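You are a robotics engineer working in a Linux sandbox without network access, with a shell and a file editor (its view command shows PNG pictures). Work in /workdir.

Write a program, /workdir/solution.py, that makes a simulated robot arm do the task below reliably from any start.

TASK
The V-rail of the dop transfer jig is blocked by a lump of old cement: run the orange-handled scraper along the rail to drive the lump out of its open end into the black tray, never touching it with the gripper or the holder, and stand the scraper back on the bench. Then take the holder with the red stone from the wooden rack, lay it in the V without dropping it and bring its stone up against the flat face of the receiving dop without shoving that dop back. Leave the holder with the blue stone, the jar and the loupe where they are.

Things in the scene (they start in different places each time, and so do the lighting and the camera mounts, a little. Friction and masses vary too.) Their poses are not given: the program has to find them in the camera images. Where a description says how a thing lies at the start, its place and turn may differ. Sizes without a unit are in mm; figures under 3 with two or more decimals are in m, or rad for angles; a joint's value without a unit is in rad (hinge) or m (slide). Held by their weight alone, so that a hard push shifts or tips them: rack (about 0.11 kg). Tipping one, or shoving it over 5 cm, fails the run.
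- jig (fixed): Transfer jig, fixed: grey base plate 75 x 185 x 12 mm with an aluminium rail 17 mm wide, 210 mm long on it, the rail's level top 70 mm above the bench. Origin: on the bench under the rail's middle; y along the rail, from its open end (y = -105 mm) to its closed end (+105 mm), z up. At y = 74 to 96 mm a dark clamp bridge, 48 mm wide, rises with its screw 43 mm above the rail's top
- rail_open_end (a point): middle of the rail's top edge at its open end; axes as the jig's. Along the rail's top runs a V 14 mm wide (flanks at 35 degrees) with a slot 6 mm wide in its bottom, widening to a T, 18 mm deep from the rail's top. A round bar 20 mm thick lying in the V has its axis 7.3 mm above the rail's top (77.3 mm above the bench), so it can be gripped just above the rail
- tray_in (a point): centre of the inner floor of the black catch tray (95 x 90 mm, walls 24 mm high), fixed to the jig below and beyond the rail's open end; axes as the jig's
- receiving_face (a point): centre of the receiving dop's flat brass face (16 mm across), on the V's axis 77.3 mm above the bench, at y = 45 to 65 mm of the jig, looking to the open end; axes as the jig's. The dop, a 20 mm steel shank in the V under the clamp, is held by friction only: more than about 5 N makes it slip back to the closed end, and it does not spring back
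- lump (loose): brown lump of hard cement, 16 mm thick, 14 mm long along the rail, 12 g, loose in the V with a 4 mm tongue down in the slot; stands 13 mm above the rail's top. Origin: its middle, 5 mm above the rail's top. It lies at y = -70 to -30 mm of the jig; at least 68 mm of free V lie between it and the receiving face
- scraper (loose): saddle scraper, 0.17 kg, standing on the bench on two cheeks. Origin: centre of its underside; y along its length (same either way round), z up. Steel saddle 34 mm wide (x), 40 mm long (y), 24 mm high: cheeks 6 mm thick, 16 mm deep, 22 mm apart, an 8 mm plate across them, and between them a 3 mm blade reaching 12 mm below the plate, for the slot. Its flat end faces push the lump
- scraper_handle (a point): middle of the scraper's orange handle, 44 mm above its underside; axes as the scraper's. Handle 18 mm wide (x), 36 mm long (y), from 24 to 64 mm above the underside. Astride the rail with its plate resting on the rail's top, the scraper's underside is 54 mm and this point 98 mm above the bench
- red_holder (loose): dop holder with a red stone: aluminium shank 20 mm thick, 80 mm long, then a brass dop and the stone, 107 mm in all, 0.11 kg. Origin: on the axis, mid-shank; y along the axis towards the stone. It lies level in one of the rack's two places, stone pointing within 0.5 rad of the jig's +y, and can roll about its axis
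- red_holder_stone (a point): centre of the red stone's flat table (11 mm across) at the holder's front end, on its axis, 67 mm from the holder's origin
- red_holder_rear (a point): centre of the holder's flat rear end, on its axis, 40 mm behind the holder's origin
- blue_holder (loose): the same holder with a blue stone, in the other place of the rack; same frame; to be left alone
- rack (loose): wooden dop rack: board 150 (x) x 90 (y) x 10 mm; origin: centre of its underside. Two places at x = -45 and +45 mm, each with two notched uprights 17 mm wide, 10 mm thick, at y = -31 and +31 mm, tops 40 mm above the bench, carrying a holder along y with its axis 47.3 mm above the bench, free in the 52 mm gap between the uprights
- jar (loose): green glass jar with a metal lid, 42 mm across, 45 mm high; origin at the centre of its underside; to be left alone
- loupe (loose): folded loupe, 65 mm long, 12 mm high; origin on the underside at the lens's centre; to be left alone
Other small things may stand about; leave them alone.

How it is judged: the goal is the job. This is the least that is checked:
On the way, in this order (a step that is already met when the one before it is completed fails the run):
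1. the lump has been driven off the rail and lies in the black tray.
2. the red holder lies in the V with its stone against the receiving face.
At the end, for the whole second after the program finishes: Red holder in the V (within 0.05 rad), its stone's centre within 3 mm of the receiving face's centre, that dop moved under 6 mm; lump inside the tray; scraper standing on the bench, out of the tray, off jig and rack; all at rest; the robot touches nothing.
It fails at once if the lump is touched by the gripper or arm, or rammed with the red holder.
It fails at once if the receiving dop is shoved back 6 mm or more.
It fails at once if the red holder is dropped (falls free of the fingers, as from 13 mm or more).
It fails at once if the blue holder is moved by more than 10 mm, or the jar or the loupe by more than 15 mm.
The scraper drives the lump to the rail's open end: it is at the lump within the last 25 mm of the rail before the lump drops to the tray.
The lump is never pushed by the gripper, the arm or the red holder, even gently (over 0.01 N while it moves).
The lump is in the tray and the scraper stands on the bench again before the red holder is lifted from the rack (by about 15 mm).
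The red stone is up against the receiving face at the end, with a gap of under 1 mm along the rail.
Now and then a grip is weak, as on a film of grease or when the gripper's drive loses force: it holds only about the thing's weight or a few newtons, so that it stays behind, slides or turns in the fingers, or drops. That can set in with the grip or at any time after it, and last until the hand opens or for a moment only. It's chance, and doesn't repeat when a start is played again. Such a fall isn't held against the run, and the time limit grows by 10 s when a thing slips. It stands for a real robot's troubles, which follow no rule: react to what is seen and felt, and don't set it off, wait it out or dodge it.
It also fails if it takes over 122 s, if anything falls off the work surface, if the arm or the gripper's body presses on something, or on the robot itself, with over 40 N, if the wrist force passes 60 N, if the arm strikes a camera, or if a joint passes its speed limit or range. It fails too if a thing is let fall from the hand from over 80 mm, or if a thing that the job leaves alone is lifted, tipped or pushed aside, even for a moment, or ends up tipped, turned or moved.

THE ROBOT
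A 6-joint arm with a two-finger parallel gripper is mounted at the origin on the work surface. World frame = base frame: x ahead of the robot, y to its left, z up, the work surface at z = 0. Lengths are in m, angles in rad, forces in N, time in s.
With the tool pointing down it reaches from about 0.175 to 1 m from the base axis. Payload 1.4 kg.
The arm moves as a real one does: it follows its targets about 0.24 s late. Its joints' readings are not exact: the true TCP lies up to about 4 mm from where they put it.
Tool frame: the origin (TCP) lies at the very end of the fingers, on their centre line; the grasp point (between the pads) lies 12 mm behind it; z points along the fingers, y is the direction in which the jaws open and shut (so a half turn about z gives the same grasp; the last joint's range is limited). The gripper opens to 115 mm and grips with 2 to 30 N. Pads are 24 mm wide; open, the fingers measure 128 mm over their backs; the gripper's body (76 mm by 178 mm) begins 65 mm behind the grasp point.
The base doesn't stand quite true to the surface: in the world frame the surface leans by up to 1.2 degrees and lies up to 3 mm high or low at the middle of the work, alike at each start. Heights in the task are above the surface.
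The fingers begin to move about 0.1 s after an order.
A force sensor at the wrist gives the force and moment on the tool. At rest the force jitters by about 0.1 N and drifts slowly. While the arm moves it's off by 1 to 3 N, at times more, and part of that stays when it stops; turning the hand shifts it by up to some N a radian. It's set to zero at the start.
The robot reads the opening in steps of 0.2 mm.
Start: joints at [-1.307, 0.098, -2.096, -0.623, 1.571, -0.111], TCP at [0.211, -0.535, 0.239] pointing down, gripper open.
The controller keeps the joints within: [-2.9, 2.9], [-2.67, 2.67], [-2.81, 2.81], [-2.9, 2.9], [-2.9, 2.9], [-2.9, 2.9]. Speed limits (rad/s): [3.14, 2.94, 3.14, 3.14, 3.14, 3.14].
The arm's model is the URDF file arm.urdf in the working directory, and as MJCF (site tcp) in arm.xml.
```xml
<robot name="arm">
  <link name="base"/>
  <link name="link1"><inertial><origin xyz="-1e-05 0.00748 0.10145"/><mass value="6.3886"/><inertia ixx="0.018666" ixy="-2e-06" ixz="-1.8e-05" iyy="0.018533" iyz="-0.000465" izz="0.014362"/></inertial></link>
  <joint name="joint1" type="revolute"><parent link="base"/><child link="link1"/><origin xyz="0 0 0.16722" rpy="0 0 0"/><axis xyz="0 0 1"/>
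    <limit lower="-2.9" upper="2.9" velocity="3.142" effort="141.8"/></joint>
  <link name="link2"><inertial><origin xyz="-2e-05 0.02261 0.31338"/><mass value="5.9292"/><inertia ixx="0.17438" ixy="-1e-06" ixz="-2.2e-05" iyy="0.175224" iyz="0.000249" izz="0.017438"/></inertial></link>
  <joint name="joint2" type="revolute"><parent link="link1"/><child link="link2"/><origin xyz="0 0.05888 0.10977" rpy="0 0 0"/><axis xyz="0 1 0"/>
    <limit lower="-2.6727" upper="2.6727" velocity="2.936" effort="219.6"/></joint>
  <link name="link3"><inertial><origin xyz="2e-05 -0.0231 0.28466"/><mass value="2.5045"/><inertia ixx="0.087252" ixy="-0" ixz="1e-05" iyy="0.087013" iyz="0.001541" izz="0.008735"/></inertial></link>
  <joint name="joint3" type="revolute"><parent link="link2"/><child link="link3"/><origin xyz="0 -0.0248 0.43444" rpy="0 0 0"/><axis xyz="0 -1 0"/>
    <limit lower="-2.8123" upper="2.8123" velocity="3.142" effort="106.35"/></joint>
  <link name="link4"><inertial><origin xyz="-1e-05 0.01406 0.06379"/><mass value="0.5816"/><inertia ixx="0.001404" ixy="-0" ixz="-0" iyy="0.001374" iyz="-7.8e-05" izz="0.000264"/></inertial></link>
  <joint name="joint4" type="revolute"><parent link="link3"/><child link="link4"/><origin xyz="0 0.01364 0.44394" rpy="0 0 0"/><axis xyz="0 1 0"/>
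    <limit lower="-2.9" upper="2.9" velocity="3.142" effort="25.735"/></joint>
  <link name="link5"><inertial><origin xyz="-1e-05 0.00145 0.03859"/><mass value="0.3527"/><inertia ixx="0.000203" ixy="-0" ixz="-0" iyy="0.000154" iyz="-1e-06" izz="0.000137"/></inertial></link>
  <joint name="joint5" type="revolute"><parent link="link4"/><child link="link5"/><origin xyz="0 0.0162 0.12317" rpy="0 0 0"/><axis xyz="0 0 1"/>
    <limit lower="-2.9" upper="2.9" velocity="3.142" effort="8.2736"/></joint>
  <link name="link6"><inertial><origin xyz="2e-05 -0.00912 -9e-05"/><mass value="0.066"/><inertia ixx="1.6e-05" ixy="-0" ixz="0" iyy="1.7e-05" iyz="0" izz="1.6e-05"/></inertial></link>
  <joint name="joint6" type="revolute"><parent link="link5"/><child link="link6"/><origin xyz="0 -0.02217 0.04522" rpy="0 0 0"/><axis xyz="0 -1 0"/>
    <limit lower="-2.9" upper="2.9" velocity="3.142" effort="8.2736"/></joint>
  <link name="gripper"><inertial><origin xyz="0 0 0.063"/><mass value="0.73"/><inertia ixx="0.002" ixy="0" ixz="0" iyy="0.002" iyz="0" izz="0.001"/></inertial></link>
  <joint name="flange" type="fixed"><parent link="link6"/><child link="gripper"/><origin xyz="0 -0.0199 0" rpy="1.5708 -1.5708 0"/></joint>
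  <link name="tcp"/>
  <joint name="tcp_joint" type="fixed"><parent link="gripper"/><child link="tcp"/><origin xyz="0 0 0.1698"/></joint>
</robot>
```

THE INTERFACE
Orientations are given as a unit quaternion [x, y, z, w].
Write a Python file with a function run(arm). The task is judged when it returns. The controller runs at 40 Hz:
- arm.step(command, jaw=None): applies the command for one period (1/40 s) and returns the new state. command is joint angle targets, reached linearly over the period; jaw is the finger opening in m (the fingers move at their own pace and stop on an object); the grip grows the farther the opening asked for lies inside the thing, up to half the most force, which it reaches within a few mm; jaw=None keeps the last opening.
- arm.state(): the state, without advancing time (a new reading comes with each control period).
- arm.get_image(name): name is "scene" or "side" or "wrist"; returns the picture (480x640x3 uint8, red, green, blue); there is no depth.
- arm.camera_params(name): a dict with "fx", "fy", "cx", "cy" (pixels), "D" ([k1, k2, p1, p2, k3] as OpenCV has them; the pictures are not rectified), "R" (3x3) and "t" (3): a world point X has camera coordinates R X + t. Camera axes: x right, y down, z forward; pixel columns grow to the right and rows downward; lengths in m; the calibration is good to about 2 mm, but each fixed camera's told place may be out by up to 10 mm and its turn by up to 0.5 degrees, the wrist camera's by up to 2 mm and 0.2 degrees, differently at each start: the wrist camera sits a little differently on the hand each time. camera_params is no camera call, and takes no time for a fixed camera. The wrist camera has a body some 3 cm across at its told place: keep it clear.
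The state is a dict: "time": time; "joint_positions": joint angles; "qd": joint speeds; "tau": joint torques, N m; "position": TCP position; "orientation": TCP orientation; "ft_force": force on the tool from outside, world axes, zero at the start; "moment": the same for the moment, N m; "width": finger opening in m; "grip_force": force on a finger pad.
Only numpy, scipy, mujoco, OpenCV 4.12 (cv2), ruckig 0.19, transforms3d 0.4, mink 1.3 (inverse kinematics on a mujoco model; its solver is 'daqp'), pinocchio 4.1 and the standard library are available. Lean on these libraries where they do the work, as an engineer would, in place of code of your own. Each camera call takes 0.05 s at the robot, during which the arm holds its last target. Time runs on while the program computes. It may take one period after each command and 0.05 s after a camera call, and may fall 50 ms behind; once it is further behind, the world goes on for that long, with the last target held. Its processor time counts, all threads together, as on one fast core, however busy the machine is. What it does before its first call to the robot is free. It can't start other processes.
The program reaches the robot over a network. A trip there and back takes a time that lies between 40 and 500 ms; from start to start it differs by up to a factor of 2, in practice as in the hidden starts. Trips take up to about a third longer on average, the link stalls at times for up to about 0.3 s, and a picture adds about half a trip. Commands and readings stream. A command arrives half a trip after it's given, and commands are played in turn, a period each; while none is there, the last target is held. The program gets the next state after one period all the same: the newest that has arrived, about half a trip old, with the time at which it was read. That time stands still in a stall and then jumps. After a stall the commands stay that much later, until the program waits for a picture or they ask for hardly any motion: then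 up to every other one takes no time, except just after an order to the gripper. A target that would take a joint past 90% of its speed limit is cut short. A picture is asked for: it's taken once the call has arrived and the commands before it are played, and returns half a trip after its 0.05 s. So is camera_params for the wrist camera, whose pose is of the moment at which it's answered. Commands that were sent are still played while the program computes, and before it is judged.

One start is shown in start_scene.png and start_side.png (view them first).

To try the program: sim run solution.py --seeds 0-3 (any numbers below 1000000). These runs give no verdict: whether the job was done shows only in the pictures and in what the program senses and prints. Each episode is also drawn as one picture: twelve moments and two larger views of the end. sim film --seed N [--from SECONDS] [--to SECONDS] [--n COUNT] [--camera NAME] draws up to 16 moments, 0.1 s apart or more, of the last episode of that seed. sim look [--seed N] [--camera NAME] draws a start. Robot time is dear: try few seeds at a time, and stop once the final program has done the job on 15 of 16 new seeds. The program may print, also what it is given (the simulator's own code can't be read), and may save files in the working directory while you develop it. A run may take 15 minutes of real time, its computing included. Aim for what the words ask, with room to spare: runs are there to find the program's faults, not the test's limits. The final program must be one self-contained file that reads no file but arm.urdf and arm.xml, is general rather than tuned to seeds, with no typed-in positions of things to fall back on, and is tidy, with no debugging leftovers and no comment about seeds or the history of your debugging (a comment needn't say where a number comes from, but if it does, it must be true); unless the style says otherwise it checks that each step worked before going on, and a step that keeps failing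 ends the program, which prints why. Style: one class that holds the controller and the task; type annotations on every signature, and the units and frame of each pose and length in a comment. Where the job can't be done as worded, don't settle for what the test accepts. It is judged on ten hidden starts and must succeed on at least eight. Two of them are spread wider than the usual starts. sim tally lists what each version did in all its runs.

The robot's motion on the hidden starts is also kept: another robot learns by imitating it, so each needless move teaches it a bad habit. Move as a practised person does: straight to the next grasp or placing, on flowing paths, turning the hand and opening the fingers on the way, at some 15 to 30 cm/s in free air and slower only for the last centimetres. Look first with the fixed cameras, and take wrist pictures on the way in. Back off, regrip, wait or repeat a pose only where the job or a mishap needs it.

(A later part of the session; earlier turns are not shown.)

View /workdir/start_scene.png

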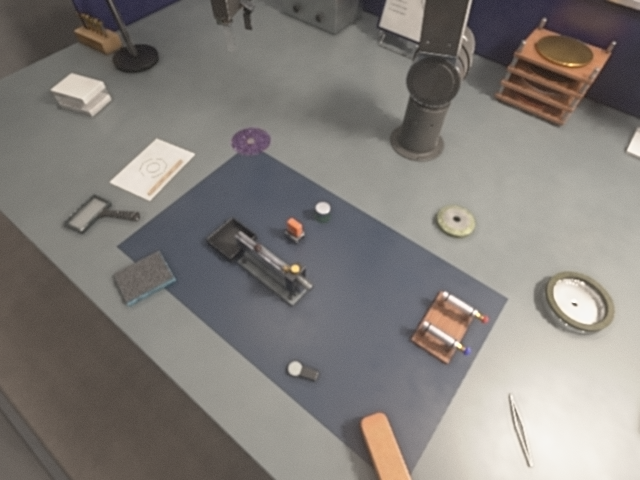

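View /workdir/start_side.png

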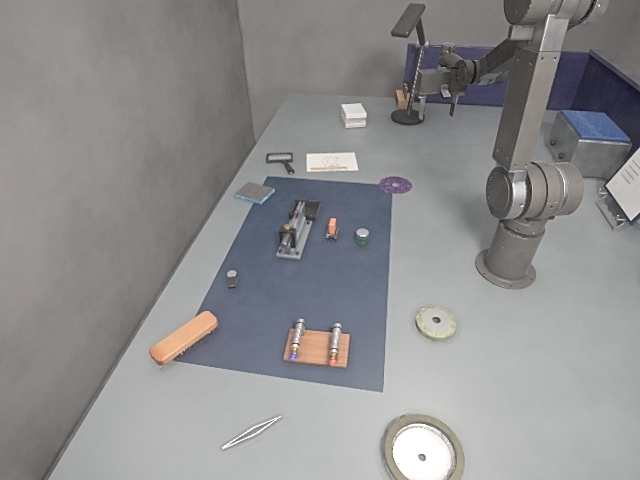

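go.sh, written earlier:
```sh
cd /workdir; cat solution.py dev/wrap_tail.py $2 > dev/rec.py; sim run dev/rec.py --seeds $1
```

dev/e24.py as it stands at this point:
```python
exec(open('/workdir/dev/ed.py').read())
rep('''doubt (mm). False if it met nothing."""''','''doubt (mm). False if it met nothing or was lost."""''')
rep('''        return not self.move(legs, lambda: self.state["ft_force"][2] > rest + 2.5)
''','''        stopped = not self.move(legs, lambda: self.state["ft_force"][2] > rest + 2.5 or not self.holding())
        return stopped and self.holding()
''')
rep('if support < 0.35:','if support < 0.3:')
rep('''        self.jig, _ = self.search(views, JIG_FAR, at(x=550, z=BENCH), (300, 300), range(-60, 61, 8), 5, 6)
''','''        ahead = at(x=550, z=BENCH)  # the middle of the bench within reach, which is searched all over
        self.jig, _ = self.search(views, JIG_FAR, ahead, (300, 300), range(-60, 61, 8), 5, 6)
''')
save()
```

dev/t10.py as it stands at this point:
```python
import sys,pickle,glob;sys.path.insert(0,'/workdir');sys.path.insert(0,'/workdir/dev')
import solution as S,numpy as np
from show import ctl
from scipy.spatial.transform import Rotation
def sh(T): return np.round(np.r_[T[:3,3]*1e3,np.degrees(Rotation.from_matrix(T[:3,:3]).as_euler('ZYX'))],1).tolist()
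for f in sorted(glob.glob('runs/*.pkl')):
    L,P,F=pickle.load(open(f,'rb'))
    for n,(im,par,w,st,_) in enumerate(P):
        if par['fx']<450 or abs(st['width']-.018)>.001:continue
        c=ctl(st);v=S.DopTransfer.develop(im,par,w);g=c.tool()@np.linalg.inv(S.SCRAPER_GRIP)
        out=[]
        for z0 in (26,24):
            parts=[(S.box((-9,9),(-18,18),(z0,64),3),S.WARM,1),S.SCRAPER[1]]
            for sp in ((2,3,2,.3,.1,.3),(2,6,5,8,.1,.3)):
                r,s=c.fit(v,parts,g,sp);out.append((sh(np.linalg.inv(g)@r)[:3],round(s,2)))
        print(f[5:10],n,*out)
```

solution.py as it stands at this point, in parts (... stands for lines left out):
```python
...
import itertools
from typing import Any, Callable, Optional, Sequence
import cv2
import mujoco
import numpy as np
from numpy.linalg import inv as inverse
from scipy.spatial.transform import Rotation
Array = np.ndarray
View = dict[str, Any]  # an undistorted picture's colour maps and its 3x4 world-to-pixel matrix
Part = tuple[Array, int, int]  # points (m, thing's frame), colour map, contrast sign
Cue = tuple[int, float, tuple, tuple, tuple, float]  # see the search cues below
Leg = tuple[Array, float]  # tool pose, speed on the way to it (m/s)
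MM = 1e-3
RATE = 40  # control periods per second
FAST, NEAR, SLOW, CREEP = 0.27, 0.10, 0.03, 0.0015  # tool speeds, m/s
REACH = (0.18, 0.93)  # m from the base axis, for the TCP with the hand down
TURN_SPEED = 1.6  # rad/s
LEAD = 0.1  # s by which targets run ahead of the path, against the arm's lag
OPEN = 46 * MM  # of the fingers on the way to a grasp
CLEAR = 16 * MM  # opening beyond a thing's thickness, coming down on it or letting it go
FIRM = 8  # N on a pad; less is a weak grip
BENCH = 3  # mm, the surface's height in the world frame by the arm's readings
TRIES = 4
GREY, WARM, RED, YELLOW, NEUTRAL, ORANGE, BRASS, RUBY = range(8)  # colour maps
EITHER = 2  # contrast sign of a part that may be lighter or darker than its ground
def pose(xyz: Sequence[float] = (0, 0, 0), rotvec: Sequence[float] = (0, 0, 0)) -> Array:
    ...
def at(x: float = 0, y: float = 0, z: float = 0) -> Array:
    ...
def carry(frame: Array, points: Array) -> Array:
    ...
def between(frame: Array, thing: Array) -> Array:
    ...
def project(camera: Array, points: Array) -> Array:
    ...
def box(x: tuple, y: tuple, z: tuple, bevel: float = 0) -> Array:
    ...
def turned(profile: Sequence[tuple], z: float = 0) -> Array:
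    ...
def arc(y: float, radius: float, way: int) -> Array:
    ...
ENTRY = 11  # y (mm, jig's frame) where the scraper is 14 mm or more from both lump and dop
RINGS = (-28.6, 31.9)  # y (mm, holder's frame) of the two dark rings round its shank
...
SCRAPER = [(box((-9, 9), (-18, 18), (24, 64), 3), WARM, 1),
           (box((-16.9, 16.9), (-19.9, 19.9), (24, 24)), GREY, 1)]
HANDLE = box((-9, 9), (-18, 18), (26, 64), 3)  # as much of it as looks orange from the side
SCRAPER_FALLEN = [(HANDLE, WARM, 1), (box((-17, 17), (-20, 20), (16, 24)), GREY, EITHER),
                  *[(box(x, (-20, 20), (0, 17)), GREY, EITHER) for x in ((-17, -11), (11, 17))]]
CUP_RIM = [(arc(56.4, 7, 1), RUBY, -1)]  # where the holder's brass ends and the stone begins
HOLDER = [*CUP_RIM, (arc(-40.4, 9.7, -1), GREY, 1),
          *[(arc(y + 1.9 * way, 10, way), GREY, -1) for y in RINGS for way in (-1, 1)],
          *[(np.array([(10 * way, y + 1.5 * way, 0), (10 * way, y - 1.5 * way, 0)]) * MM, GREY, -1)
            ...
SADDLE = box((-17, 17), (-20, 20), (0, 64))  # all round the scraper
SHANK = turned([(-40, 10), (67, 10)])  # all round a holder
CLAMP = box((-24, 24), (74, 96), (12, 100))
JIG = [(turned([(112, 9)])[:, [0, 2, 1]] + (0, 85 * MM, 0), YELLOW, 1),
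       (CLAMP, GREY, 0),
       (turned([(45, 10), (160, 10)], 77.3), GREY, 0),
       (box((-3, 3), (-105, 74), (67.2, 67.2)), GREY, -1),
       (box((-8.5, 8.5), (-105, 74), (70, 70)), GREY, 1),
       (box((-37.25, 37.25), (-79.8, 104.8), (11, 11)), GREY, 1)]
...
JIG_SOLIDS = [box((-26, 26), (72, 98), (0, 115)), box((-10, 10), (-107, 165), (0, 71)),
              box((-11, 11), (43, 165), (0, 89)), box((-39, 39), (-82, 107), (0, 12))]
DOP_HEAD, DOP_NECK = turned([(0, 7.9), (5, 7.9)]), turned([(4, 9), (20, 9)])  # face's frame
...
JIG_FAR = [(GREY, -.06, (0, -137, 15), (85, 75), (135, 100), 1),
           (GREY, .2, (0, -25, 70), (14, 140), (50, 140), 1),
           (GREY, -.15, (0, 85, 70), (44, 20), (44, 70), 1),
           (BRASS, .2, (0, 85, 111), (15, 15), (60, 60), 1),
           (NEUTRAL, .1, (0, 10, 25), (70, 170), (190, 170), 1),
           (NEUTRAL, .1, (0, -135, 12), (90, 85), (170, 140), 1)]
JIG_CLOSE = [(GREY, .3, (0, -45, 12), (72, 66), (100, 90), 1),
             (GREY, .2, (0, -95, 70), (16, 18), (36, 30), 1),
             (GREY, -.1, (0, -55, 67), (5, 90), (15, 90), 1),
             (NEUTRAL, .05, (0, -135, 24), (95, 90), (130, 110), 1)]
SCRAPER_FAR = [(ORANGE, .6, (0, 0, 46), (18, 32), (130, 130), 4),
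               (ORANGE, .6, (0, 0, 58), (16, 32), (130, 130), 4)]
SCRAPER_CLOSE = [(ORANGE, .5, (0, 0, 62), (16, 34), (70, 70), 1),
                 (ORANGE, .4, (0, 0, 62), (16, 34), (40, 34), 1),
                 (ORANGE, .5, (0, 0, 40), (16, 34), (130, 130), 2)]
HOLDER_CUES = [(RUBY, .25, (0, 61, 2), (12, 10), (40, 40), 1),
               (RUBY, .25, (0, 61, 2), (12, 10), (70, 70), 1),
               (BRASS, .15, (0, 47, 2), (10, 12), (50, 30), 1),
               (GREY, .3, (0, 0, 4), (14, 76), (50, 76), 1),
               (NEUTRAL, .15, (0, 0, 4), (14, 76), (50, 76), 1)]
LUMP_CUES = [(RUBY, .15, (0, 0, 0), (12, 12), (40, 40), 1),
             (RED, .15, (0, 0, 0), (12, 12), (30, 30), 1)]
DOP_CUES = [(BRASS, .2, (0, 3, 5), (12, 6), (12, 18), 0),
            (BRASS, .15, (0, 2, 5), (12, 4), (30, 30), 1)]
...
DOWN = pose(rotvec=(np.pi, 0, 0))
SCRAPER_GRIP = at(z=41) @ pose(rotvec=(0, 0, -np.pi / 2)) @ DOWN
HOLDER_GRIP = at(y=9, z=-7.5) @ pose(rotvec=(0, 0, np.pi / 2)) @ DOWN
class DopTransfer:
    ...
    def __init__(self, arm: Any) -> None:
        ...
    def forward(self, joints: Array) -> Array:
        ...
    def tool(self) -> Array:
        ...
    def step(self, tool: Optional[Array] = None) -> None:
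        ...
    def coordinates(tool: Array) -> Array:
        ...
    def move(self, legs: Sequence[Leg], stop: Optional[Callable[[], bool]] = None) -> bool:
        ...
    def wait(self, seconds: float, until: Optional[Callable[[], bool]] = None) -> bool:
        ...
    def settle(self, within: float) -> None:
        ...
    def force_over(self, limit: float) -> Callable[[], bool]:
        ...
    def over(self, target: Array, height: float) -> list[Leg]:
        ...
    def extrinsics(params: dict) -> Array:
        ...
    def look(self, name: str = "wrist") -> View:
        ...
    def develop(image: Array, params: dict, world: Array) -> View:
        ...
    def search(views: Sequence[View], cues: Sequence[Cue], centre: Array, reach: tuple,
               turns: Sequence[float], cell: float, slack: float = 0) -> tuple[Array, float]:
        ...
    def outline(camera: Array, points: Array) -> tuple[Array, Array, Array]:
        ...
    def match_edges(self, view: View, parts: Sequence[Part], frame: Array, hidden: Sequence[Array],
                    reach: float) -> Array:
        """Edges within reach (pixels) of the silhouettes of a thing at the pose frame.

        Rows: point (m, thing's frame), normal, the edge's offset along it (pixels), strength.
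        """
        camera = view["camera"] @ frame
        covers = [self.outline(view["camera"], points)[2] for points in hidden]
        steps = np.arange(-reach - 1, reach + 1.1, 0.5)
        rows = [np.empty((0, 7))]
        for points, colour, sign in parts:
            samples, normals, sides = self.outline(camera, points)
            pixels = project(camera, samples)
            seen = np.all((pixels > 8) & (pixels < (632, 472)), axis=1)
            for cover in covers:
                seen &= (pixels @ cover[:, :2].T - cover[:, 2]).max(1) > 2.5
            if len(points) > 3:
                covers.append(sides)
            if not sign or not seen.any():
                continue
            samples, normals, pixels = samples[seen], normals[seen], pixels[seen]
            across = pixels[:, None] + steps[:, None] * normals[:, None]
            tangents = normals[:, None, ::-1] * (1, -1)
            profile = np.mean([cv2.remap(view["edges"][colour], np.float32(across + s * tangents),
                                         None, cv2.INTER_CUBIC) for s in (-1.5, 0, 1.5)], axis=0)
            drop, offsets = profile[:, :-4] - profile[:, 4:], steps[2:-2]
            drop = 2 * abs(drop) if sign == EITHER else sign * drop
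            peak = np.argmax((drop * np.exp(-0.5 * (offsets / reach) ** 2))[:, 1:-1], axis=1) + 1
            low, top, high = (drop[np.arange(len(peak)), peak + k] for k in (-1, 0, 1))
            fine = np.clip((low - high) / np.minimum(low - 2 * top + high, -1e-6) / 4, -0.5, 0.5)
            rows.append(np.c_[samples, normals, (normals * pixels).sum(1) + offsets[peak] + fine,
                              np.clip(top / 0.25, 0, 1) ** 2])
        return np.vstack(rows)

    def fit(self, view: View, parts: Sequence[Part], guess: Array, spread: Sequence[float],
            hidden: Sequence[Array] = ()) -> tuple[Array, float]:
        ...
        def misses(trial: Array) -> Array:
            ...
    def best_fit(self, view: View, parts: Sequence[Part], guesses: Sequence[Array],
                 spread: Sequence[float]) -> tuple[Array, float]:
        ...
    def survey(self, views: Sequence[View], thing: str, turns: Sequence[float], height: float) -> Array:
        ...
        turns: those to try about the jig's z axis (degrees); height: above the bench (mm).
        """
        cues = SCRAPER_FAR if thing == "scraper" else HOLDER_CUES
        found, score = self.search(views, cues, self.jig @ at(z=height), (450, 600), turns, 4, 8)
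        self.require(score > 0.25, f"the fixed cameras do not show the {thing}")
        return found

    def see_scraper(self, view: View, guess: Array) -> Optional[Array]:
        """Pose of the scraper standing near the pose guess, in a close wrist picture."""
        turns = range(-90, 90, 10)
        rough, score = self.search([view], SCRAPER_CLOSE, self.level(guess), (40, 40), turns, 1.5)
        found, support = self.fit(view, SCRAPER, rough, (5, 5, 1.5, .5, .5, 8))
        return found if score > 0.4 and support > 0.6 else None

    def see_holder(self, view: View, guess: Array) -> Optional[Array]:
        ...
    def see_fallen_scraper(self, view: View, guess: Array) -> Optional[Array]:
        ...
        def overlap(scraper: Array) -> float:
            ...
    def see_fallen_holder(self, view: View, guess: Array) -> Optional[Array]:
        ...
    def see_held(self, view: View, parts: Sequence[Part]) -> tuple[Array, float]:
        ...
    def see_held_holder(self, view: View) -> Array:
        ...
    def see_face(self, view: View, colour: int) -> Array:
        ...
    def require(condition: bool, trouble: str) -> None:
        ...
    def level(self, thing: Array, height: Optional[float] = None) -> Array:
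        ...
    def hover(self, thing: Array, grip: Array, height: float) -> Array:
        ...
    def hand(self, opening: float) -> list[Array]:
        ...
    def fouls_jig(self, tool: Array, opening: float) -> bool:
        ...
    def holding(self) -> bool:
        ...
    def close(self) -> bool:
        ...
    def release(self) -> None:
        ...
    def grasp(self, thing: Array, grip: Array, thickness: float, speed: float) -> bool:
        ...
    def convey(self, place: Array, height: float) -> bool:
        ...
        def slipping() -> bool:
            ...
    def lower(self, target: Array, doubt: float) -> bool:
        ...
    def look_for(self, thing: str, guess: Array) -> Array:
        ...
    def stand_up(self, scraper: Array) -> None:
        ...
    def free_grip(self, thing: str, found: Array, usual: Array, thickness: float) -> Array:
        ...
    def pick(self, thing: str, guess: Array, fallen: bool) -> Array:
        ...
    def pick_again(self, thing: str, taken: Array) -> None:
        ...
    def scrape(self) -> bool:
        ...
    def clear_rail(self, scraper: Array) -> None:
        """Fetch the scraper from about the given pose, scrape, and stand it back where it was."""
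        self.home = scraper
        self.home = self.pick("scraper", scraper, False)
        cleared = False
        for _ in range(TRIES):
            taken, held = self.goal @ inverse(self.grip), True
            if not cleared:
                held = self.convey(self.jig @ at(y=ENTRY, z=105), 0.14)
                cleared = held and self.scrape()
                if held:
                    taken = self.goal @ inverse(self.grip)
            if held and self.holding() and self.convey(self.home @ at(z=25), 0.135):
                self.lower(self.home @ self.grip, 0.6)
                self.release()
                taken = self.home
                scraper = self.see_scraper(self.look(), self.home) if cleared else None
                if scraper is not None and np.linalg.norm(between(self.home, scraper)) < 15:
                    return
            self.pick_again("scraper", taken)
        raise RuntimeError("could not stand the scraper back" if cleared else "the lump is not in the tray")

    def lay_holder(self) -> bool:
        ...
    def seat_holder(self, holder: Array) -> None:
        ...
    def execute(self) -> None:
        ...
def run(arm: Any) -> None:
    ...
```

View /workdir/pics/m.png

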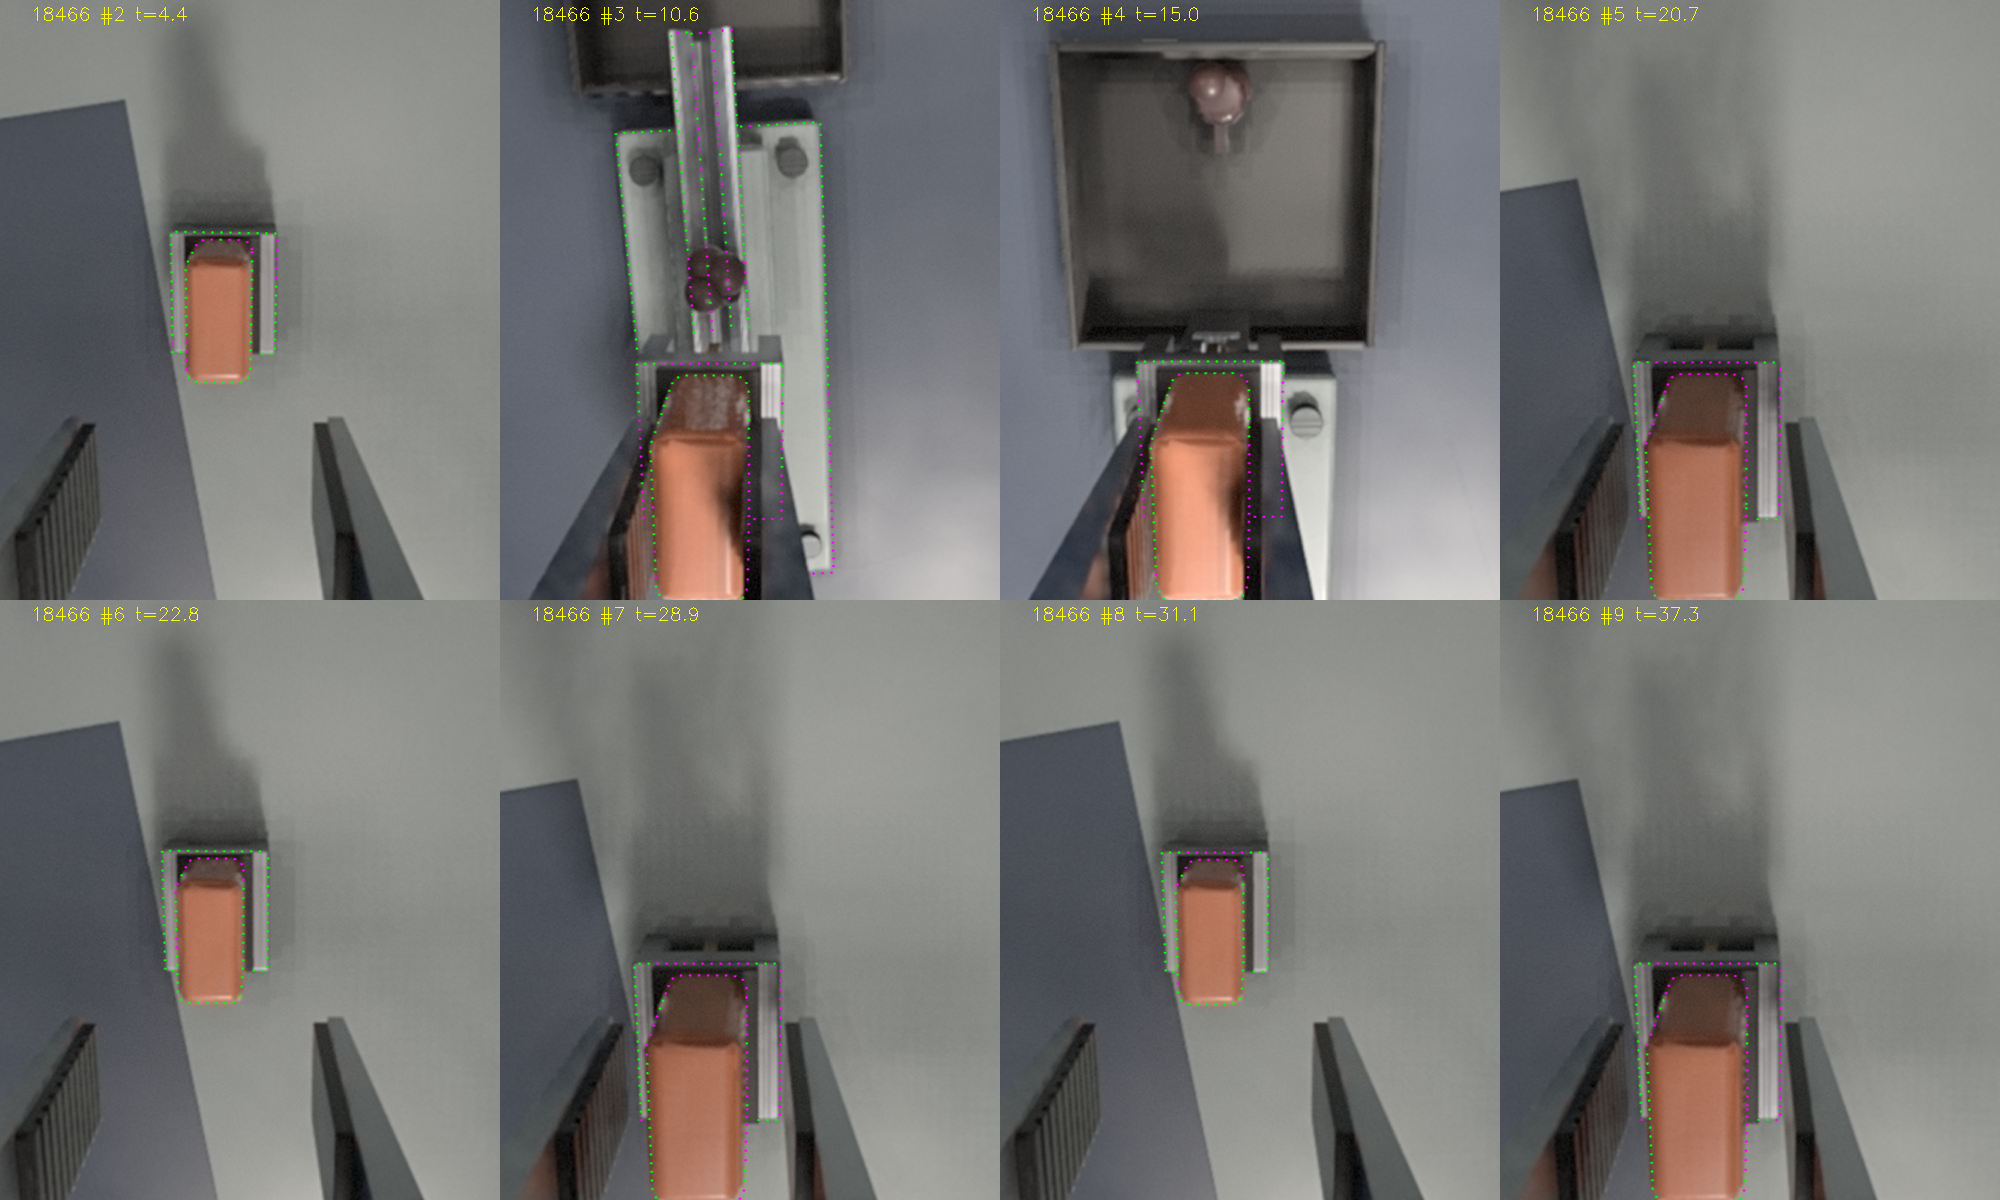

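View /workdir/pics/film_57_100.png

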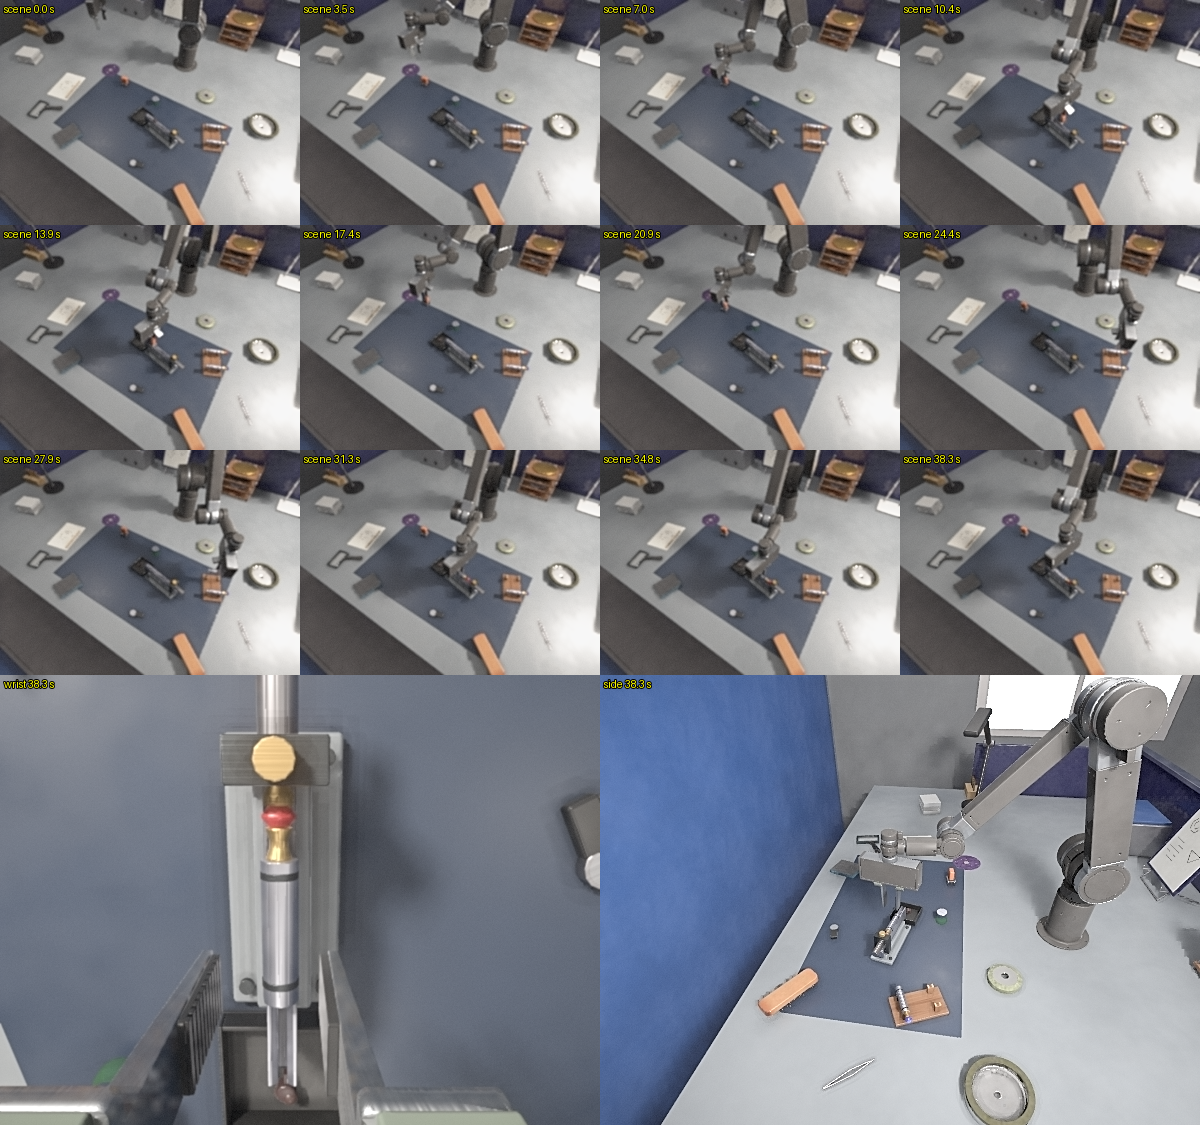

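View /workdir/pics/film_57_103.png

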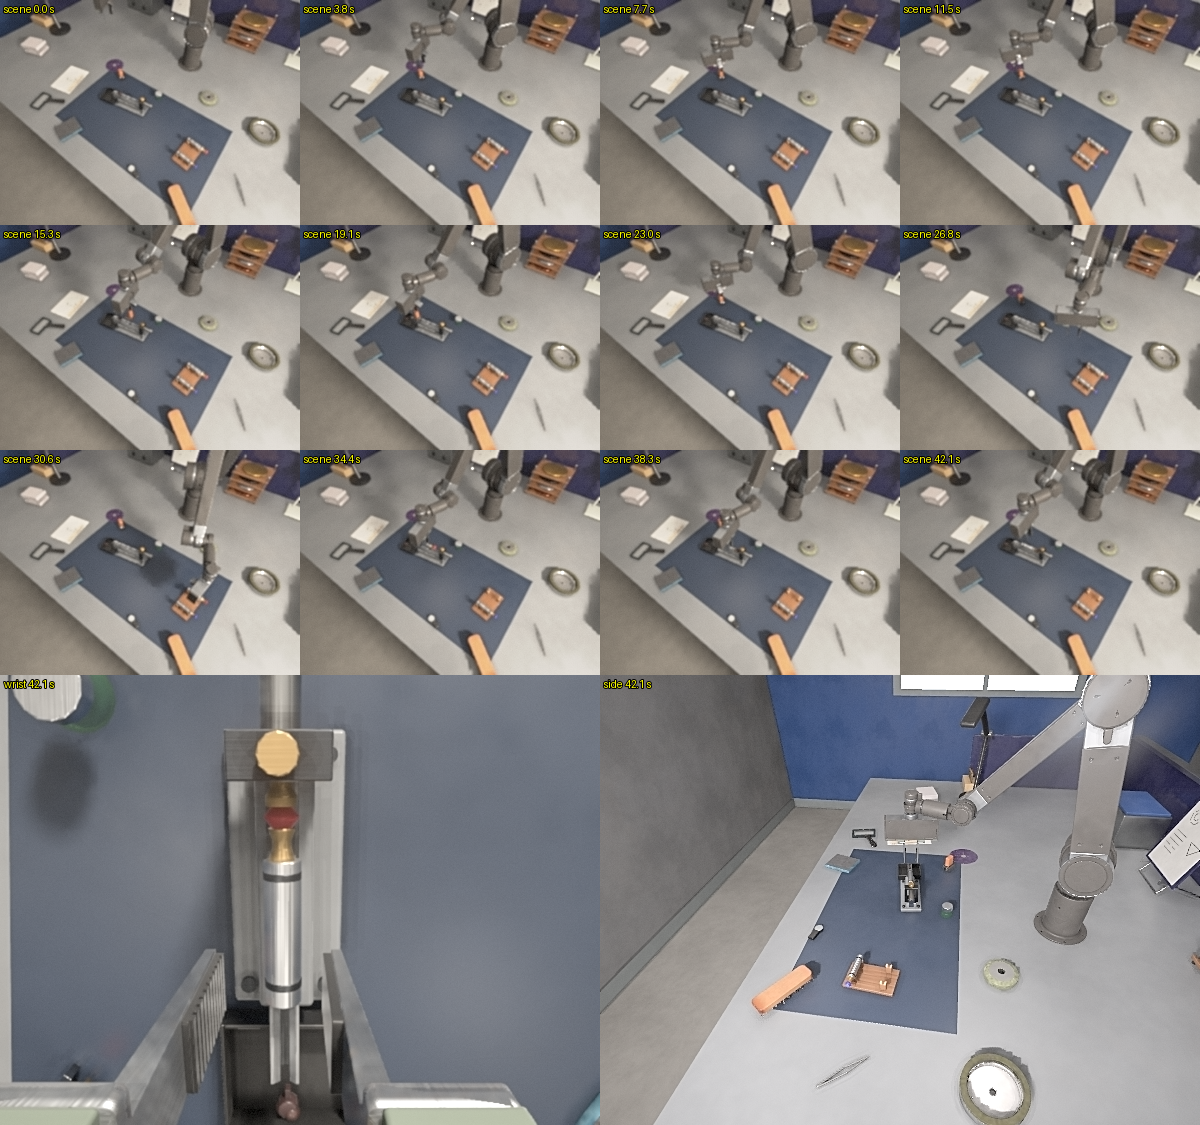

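```bash
cd /workdir && cp solution.py dev/old_sol.py && cat > dev/e25.py <<'E'
exec(open('/workdir/dev/ed.py').read())
rep('''            rows.append(np.c_[samples, normals, (normals * pixels).sum(1) + offsets[peak] + fine,
                              np.clip(top / 0.25, 0, 1) ** 2])
''','''            light = cv2.remap(view["edges"][GREY], np.float32(across), None, cv2.INTER_LINEAR).mean(1)
            full = 0.25 * np.clip(light, 0.3, 1)  # contrast of a sure edge: less in the shade
            rows.append(np.c_[samples, normals, (normals * pixels).sum(1) + offsets[peak] + fine,
                              np.clip(top / full, 0, 1) ** 2])
''')
save()
E
python dev/e25.py; cat > dev/t13.py <<'E'
import sys,pickle,glob,collections;sys.path.insert(0,'/workdir');sys.path.insert(0,'/workdir/dev')
import solution as S,old_sol as O,numpy as np
def ctl(M,state):
    c=M.DopTransfer.__new__(M.DopTransfer);c.model=S.mujoco.MjModel.from_xml_path('arm.xml');c.data=S.mujoco.MjData(c.model);c.state=state;return c
R=collections.defaultdict(list);med=np.median
for f in sorted(glob.glob('runs/*.pkl')):
    L,P,F=pickle.load(open(f,'rb'))
    for n,nm,g,sp,h,r in F:
        if nm not in('SCRAPER','HOLDER','JIG','CUP_RIM') or r[1]<.2:continue
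        im,par,w,st,_=P[n];row=[]
        key=(nm,'held' if st['grip_force']>2 else 'low' if st['width']<.04 else 'hover',tuple(sp))
        for k in (1,1.4):
            np.median=lambda a:med(a)*k
            v=S.DopTransfer.develop(im,par,w);np.median=med
            a=ctl(O,st).fit(v,getattr(S,nm),g,sp,h);b=ctl(S,st).fit(v,getattr(S,nm),g,sp,h)
            row+=[a[1],b[1],np.linalg.norm(S.between(a[0],b[0]))]
        bad=g@S.at(x=25,y=20);v=S.DopTransfer.develop(im,par,w)
        row+=[ctl(O,st).fit(v,getattr(S,nm),bad,sp,h)[1],ctl(S,st).fit(v,getattr(S,nm),bad,sp,h)[1]]
        R[key].append(row)
        if '18466' in f:print(key,np.round(row,2))
np.set_printoptions(precision=2,suppress=True,linewidth=150)
for k,v in R.items():print(k,len(v),'\n  min',np.min(v,0),'\n  med',med(v,0),'\n  max',np.max(v,0))
E
python dev/t13.py
```

```text
('SCRAPER', 'hover', (5, 5, 1.5, 0.5, 0.5, 8)) [0.76 0.88 0.02 0.61 0.83 0.16 0.14 0.15]
('SCRAPER', 'held', (2, 3, 2, 0.3, 0.1, 0.3)) [0.69 0.77 0.05 0.38 0.77 0.45 0.08 0.08]
('JIG', 'held', (5, 5, 1.5, 0.7, 0.7, 3)) [0.73 0.75 0.24 0.67 0.74 0.74 0.13 0.14]
('SCRAPER', 'held', (2, 3, 2, 0.3, 0.1, 0.3)) [0.7  0.81 0.18 0.41 0.79 0.57 0.06 0.06]
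('SCRAPER', 'low', (5, 5, 1.5, 0.5, 0.5, 8)) [0.28 0.55 0.18 0.16 0.35 2.73 0.12 0.24]
('SCRAPER', 'hover', (5, 5, 1.5, 0.5, 0.5, 8)) [0.84 0.94 0.12 0.64 0.89 0.27 0.15 0.16]
('SCRAPER', 'low', (5, 5, 1.5, 0.5, 0.5, 8)) [0.32 0.69 0.21 0.17 0.46 0.19 0.19 0.37]
('SCRAPER', 'hover', (5, 5, 1.5, 0.5, 0.5, 8)) [0.79 0.95 0.09 0.62 0.87 0.22 0.15 0.15]
('SCRAPER', 'low', (5, 5, 1.5, 0.5, 0.5, 8)) [0.32 0.72 0.27 0.17 0.45 0.17 0.18 0.29]
('SCRAPER', 'hover', (5, 5, 1.5, 0.5, 0.5, 8)) [0.78 0.95 0.1  0.62 0.87 0.15 0.14 0.14]
('SCRAPER', 'low', (5, 5, 1.5, 0.5, 0.5, 8)) [0.32 0.71 0.27 0.17 0.47 0.22 0.11 0.29]
('SCRAPER', 'hover', (5, 5, 1.5, 0.5, 0.5, 8)) [0.78 0.95 0.08 0.61 0.87 0.17 0.15 0.15]
('SCRAPER', 'hover', (5, 5, 8, 0.5, 0.5, 8)) 5 
  min [0.8  0.82 0.02 0.72 0.83 0.08 0.   0.01] 
  med [0.92 0.93 0.03 0.81 0.93 0.09 0.1  0.11] 
  max [0.99 1.   0.14 0.88 1.   0.53 0.12 0.12]
('SCRAPER', 'held', (2, 3, 2, 0.3, 0.1, 0.3)) 23 
  min [0.6  0.6  0.   0.36 0.6  0.01 0.   0.  ] 
  med [0.85 0.91 0.01 0.57 0.87 0.06 0.06 0.06] 
  max [1.   1.   0.21 0.81 1.   0.61 0.08 0.08]
('JIG', 'held', (5, 5, 6, 0.7, 0.7, 3)) 5 
  min [0.7  0.72 0.   0.63 0.7  0.01 0.16 0.16] 
  med [0.72 0.73 0.01 0.65 0.72 0.02 0.18 0.19] 
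  max [0.75 0.77 0.03 0.7  0.75 0.17 0.37 0.29]
('SCRAPER', 'low', (5, 5, 8, 0.5, 0.5, 8)) 5 
  min [0.82 0.93 0.   0.54 0.91 0.03 0.12 0.14] 
  med [0.91 0.95 0.02 0.69 0.93 0.07 0.15 0.2 ] 
  max [0.97 0.97 0.09 0.79 0.96 0.79 0.31 0.27]
('HOLDER', 'hover', (5, 5, 8, 0.5, 0.1, 5)) 13 
  min [0.69 0.73 0.   0.57 0.72 0.01 0.04 0.04] 
  med [0.81 0.88 0.02 0.74 0.83 0.07 0.16 0.16] 
  max [0.99 0.99 0.29 0.83 0.98 0.48 0.29 0.37]
('HOLDER', 'held', (2, 3, 2, 0.3, 0.1, 0.3)) 10 
  min [0.73 0.74 0.   0.7  0.72 0.   0.   0.  ] 
  med [0.78 0.78 0.01 0.75 0.78 0.03 0.04 0.05] 
  max [0.89 0.89 0.07 0.83 0.86 0.08 0.06 0.06]
('JIG', 'held', (3, 3, 0.1, 0.2, 0.2, 0.5)) 10 
  min [0.55 0.55 0.   0.54 0.55 0.   0.04 0.05] 
  med [0.97 0.97 0.   0.87 0.97 0.   0.23 0.23] 
  max [1.   1.   0.01 0.97 1.   0.07 0.32 0.32]
('HOLDER', 'hover', (1, 3, 2, 0.1, 0.1, 0.3)) 3 
  min [0.64 0.69 0.01 0.55 0.69 0.07 0.02 0.02] 
  med [0.68 0.7  0.01 0.59 0.7  0.11 0.04 0.04] 
  max [0.69 0.7  0.05 0.63 0.7  0.11 0.05 0.06]
('CUP_RIM', 'hover', (0.01, 3, 0.01, 0.01, 0.01, 0.01)) 3 
  min [0.97 0.97 0.   0.94 1.   0.   0.   0.  ] 
  med [0.98 0.98 0.   0.96 1.   0.   0.   0.  ] 
  max [0.98 1.   0.   0.97 1.   0.   0.   0.  ]
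('SCRAPER', 'hover', (5, 5, 1.5, 0.5, 0.5, 8)) 15 
  min [0.76 0.86 0.   0.61 0.82 0.03 0.04 0.04] 
  med [0.86 0.95 0.03 0.81 0.89 0.16 0.1  0.11] 
  max [0.99 1.   0.12 0.92 1.   0.27 0.15 0.16]
('JIG', 'held', (5, 5, 1.5, 0.7, 0.7, 3)) 8 
  min [0.71 0.74 0.   0.64 0.72 0.02 0.11 0.1 ] 
  med [0.82 0.85 0.01 0.73 0.84 0.07 0.23 0.24] 
  max [0.88 0.88 0.24 0.83 0.87 0.74 0.33 0.42]
('SCRAPER', 'low', (5, 5, 1.5, 0.5, 0.5, 8)) 11 
  min [0.28 0.55 0.   0.16 0.35 0.02 0.   0.  ] 
  med [0.79 0.92 0.05 0.58 0.9  0.19 0.14 0.24] 
  max [0.98 0.98 0.27 0.8  0.96 2.73 0.33 0.37]
('HOLDER', 'low', (1, 3, 2, 0.1, 0.1, 0.3)) 7 
  min [0.45 0.48 0.   0.34 0.47 0.02 0.01 0.01] 
  med [0.63 0.66 0.01 0.57 0.66 0.04 0.03 0.05] 
  max [0.68 0.69 0.06 0.61 0.68 0.5  0.05 0.07]
('CUP_RIM', 'low', (0.01, 3, 0.01, 0.01, 0.01, 0.01)) 7 
  min [0.89 1.   0.   0.83 1.   0.   0.   0.  ] 
  med [1.   1.   0.   0.99 1.   0.   0.   0.  ] 
  max [1.   1.   0.02 1.   1.   0.03 0.   0.  ]
('HOLDER', 'hover', (5, 5, 2, 0.5, 0.1, 5)) 3 
  min [0.51 0.54 0.01 0.48 0.53 0.03 0.   0.  ] 
  med [0.54 0.55 0.02 0.51 0.55 0.04 0.02 0.02] 
  max [0.57 0.6  0.2  0.51 0.6  0.1  0.1  0.1 ]
('HOLDER', 'hover', (5, 5, 8, 8, 0.1, 5)) 3 
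  min [0.53 0.55 0.02 0.49 0.54 0.1  0.   0.  ] 
  med [0.54 0.56 0.09 0.51 0.55 0.22 0.02 0.02] 
  max [0.57 0.6  0.11 0.52 0.59 0.23 0.04 0.04]
('SCRAPER', 'held', (2, 6, 5, 8, 0.1, 0.3)) 1 
  min [0.81 0.84 0.05 0.46 0.84 0.89 0.13 0.13] 
  med [0.81 0.84 0.05 0.46 0.84 0.89 0.13 0.13] 
  max [0.81 0.84 0.05 0.46 0.84 0.89 0.13 0.13]
('SCRAPER', 'held', (2, 3, 1, 0.3, 0.1, 0.3)) 1 
  min [0.69 0.71 0.04 0.53 0.7  0.09 0.06 0.08] 
  med [0.69 0.71 0.04 0.53 0.7  0.09 0.06 0.08] 
  max [0.69 0.71 0.04 0.53 0.7  0.09 0.06 0.08]
('HOLDER', 'hover', (3, 3, 0.2, 0.5, 0.1, 2)) 1 
  min [0.79 0.79 0.01 0.73 0.78 0.   0.21 0.23] 
  med [0.79 0.79 0.01 0.73 0.78 0.   0.21 0.23] 
  max [0.79 0.79 0.01 0.73 0.78 0.   0.21 0.23]
('HOLDER', 'held', (2, 3, 1, 0.3, 0.1, 0.3)) 1 
  min [0.78 0.78 0.   0.77 0.78 0.02 0.05 0.06] 
  med [0.78 0.78 0.   0.77 0.78 0.02 0.05 0.06] 
  max [0.78 0.78 0.   0.77 0.78 0.02 0.05 0.06]
('JIG', 'held', (3, 3, 1.5, 0.3, 0.3, 0.5)) 1 
  min [0.98 0.98 0.   0.96 0.98 0.01 0.13 0.15] 
  med [0.98 0.98 0.   0.96 0.98 0.01 0.13 0.15] 
  max [0.98 0.98 0.   0.96 0.98 0.01 0.13 0.15]
('HOLDER', 'hover', (1, 3, 0.2, 0.1, 0.1, 0.3)) 4 
  min [0.48 0.5  0.01 0.42 0.51 0.01 0.   0.07] 
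  med [0.48 0.52 0.01 0.43 0.52 0.02 0.03 0.08] 
  max [0.49 0.54 0.02 0.44 0.52 0.45 0.05 0.09]
```

```bash
cd /workdir && cat > dev/e26.py <<'E'
exec(open('/workdir/dev/ed.py').read())
rep('''    def see_scraper(self, view: View, guess: Array) -> Optional[Array]:
        """Pose of the scraper standing near the pose guess, in a close wrist picture."""
''','''    def see_scraper(self, view: View, guess: Array, least: float = 0.6) -> Optional[Array]:
        """Pose of the scraper standing near the pose guess, if it fits with the least support."""
''')
rep('score > 0.4 and support > 0.6 else','score > 0.4 and support > least else')
rep('self.see_scraper(self.look(), self.home) if','self.see_scraper(self.look(), self.home, 0.3) if')
save()
E
python dev/e26.py; bash dev/go.sh 101-103
```

```text
seed 101: ran (36.22 s, 0.39 s of it while the program computed)
  peaks (forces smoothed over 0.04 s; joint_speed as a share of its limit): {'wrist_N': 13.02, 'joint_speed': 0.34}
  printed:
      t=1.3 search ['JIG_FAR'] [662.4, -102.4, 3.0, 4.0, 0.0, 0.0] 0.54
      t=1.3 search ['JIG_FAR'] [659.4, -102.5, 3.0, 2.0, 0.0, 0.0] 0.59
      t=4.6 fit ['SCRAPER'] [449.8, -260.2, 2.7, -1.4, -0.0, -0.0] d [-0.0, 0.8, -0.3, -3.4, -0.0, -0.0] 0.99
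      t=9.8 fit ['SCRAPER'] [659.6, -90.8, 107.8, 2.0, 0.0, 0.0] d [0.6, 0.7, -0.2, -0.0, 0.0, -0.0] 0.78
      t=9.8 fit ['JIG'] [659.3, -99.3, 3.3, 2.6, 0.2, 0.0] d [-0.1, 0.2, 0.3, 0.6, 0.2, 0.0] 0.83
      t=13.9 fit ['SCRAPER'] [663.2, -186.4, 61.4, 2.6, 0.2, 0.0] d [-0.2, 0.4, -0.1, -0.0, -0.0, -0.0] 0.86
      t=13.9 search ['LUMP_CUES'] [666.4, -256.6, 15.2, 2.6, 0.2, 0.0] 0.62
      t=17.6 lower True above predicted 0.58
      t=17.6 release F [-0.8  0.7  2.2]
      t=18.4 fit ['SCRAPER'] [449.6, -260.1, 2.6, -1.4, 0.2, -0.0] d [-0.1, 1.6, -0.1, 0.0, 0.0, -0.0] 0.92
      t=22.7 fit ['HOLDER'] [387.4, 278.3, 53.4, 6.0, 0.2, -0.0] d [0.6, -0.8, 3.1, 0.0, 0.0, -0.0] 0.95
      t=28.9 fit ['HOLDER'] [661.2, -125.5, 101.9, 2.6, 0.2, -0.0] d [0.4, -0.2, -0.5, -0.0, 0.0, -0.0] 0.77
      held [0.4, -0.2, -0.5, -0.0, 0.0, -0.0] [0.77, 0.77, 0.77, 0.29, 0.3, 0.06, 0.31] 
      t=28.9 fit ['JIG'] [660.0, -99.3, 5.3, 2.7, 0.2, -0.0] d [0.8, 0.0, -0.0, 0.1, -0.0, -0.0] 0.98
      t=28.9 fit [] [658.4, -49.8, 82.6, 2.7, 0.2, -0.0] d [0.1, -1.0, -0.0, -0.0, -0.0, 0.0] 0.68
      t=31.2 lower True above predicted 0.45
      t=32.7 release F [-0.1 -1.8 -1.4]
      t=33.6 fit [] [658.2, -50.2, 82.6, 2.7, 0.2, -0.0] d [-0.2, -1.9, 0.0, 0.0, 0.0, 0.0] 0.78
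      t=33.6 fit ['HOLDER'] [660.7, -116.9, 82.5, 2.7, 0.2, -0.0] d [0.3, 0.3, -0.2, -0.0, 0.0, -0.0] 0.67
      t=33.6 fit ['CUP_RIM'] [661.4, -116.8, 82.6, 2.7, 0.2, -0.0] d [0.0, 0.0, -0.0, -0.0, -0.0, -0.0] 1.0
    key 36499
seed 102: ran (38.35 s, 0.39 s of it while the program computed)
  peaks (forces smoothed over 0.04 s; joint_speed as a share of its limit): {'wrist_N': 16.87, 'joint_speed': 0.31}
  printed:
      t=1.4 search ['JIG_FAR'] [623.2, 56.0, 3.0, -12.0, 0.0, 0.0] 0.57
      t=1.4 search ['JIG_FAR'] [625.4, 49.6, 3.0, -8.0, 0.0, 0.0] 0.57
      t=4.4 fit ['SCRAPER'] [319.6, -346.8, 2.8, -9.3, -0.1, -0.0] d [0.3, 0.4, -0.2, -1.3, -0.1, -0.0] 0.84
      t=10.6 fit ['SCRAPER'] [627.5, 60.9, 108.0, -8.0, 0.0, -0.0] d [0.5, 0.5, -0.0, -0.0, 0.0, -0.0] 0.8
      t=10.6 fit ['JIG'] [627.1, 66.3, 2.5, -5.0, 0.1, 0.2] d [2.0, 0.3, -0.5, -1.0, 0.1, 0.2] 0.74
      t=15.0 fit ['SCRAPER'] [619.6, -20.9, 60.1, -5.0, 0.1, 0.2] d [-0.0, 0.1, -0.2, -0.0, -0.0, -0.0] 0.84
      t=15.0 search ['LUMP_CUES'] [612.0, -107.1, 14.0, -5.0, 0.1, 0.2] 0.69
      t=19.3 lower True above predicted 0.75
      t=19.3 release F [-0.3  0.4  1.3]
      t=20.6 fit ['SCRAPER'] [319.9, -346.8, 2.5, -9.3, 0.2, 0.2] d [0.4, -0.0, -0.2, 0.0, 0.0, 0.0] 0.63
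      t=25.4 fit ['HOLDER'] [384.7, 307.6, 49.1, 23.1, 0.0, 0.2] d [0.4, -1.5, -1.2, 0.1, -0.0, 0.0] 0.95
      t=31.3 fit ['HOLDER'] [625.0, 40.0, 98.4, -5.0, 0.1, 0.2] d [0.0, -0.2, 0.8, -0.0, 0.0, 0.0] 0.76
      held [0.0, -0.2, 0.8, -0.0, 0.0, 0.0] [0.76, 0.78, 0.77, 0.25, 0.42, 0.05, 0.33] 
      t=31.3 fit ['JIG'] [627.1, 66.3, 0.6, -4.9, 0.1, 0.2] d [0.0, 0.0, 0.0, 0.1, -0.0, -0.0] 1.0
      t=31.3 fit [] [632.3, 127.7, 78.0, -4.9, 0.1, 0.2] d [-0.2, -0.2, 0.0, 0.0, 0.0, -0.0] 0.72
      t=33.2 lower True above predicted 1.43
      t=34.8 release F [ 0.4 -5.  -2. ]
      t=35.7 fit [] [632.3, 126.5, 78.0, -4.9, 0.1, 0.2] d [-0.1, -2.4, 0.0, 0.0, 0.0, 0.0] 0.74
      t=35.7 search ['HOLDER_CUES'] [625.6, 59.9, 77.9, -4.9, 0.1, 0.2] 0.56
      t=35.7 fit ['HOLDER'] [626.2, 59.9, 78.8, -5.0, 0.1, 0.2] d [0.6, 0.1, 1.0, -0.1, 0.0, 0.0] 0.67
      t=35.7 fit ['CUP_RIM'] [626.6, 59.8, 77.9, -4.9, 0.1, 0.2] d [0.0, -0.1, 0.0, -0.0, -0.0, -0.0] 1.0
    key 18466
seed 103: ran (36.43 s, 0.31 s of it while the program computed)
  peaks (forces smoothed over 0.04 s; joint_speed as a share of its limit): {'wrist_N': 14.36, 'joint_speed': 0.44}
  printed:
      t=4.2 fit ['SCRAPER'] [396.5, -295.3, 2.9, -30.2, -0.1, -0.0] d [0.5, 1.1, -0.1, -2.2, -0.1, -0.0] 0.98
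      t=9.5 fit ['SCRAPER'] [530.4, -102.8, 108.0, 12.0, 0.0, -0.0] d [-0.5, 0.6, 0.0, -0.0, 0.0, -0.0] 0.78
      t=9.5 fit ['JIG'] [535.1, -105.2, 3.7, 9.2, 0.1, -0.1] d [0.2, 0.8, 0.7, -0.8, 0.1, -0.1] 0.88
      t=13.6 fit ['SCRAPER'] [549.0, -191.2, 62.0, 9.2, 0.1, -0.1] d [-0.1, 0.3, 0.2, -0.0, 0.0, -0.0] 0.9
      t=13.6 search ['LUMP_CUES'] [564.0, -273.8, 15.9, 9.2, 0.1, -0.1] 0.59
      t=17.1 lower True above predicted 0.38
      t=17.1 release F [-0.7  0.2  1.8]
      t=18.1 fit ['SCRAPER'] [397.3, -295.4, 3.2, -30.8, 0.0, -0.1] d [0.7, 1.7, 0.2, -0.6, 0.0, -0.0] 0.81
      t=22.9 fit ['HOLDER'] [549.4, 321.9, 52.0, -4.9, 0.1, -0.1] d [0.9, -1.4, 1.7, 1.1, 0.0, -0.0] 0.97
      t=28.9 fit ['HOLDER'] [539.6, -131.0, 101.7, 9.2, 0.1, -0.1] d [0.2, -0.2, -0.6, 0.0, 0.0, 0.0] 0.8
      held [0.2, -0.2, -0.6, 0.0, 0.0, 0.0] [0.8, 0.78, 0.77, 0.32, 0.33, 0.07, 0.36] 
      t=28.9 fit ['JIG'] [535.2, -105.2, 5.3, 9.2, 0.1, -0.1] d [0.1, -0.0, -0.0, 0.0, -0.0, -0.0] 0.98
      t=28.9 fit [] [525.6, -45.1, 82.5, 9.2, 0.1, -0.1] d [0.0, -1.7, -0.0, 0.0, -0.0, -0.0] 0.63
      t=31.4 lower True above predicted 0.21
      t=33.0 release F [-0.3 -0.4 -1.9]
      t=33.8 fit [] [525.6, -45.4, 82.5, 9.2, 0.1, -0.1] d [-0.0, -1.0, 0.0, 0.0, -0.0, 0.0] 0.67
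      t=33.8 search ['HOLDER_CUES'] [536.3, -111.6, 82.6, 9.2, 0.1, -0.1] 0.58
      t=33.8 fit ['HOLDER'] [536.2, -111.4, 81.7, 9.2, 0.1, -0.1] d [-0.1, 0.2, -0.8, -0.0, 0.0, -0.0] 0.67
      t=33.8 fit ['CUP_RIM'] [536.3, -111.3, 82.6, 9.2, 0.1, -0.1] d [-0.0, 0.1, 0.0, 0.0, -0.0, -0.0] 1.0
    key 87580
seed 101 drawn, picture: /workdir/pics/film_61_101.png
seed 102 drawn, picture: /workdir/pics/film_61_102.png
seed 103 drawn, picture: /workdir/pics/film_61_103.png
3 run
```

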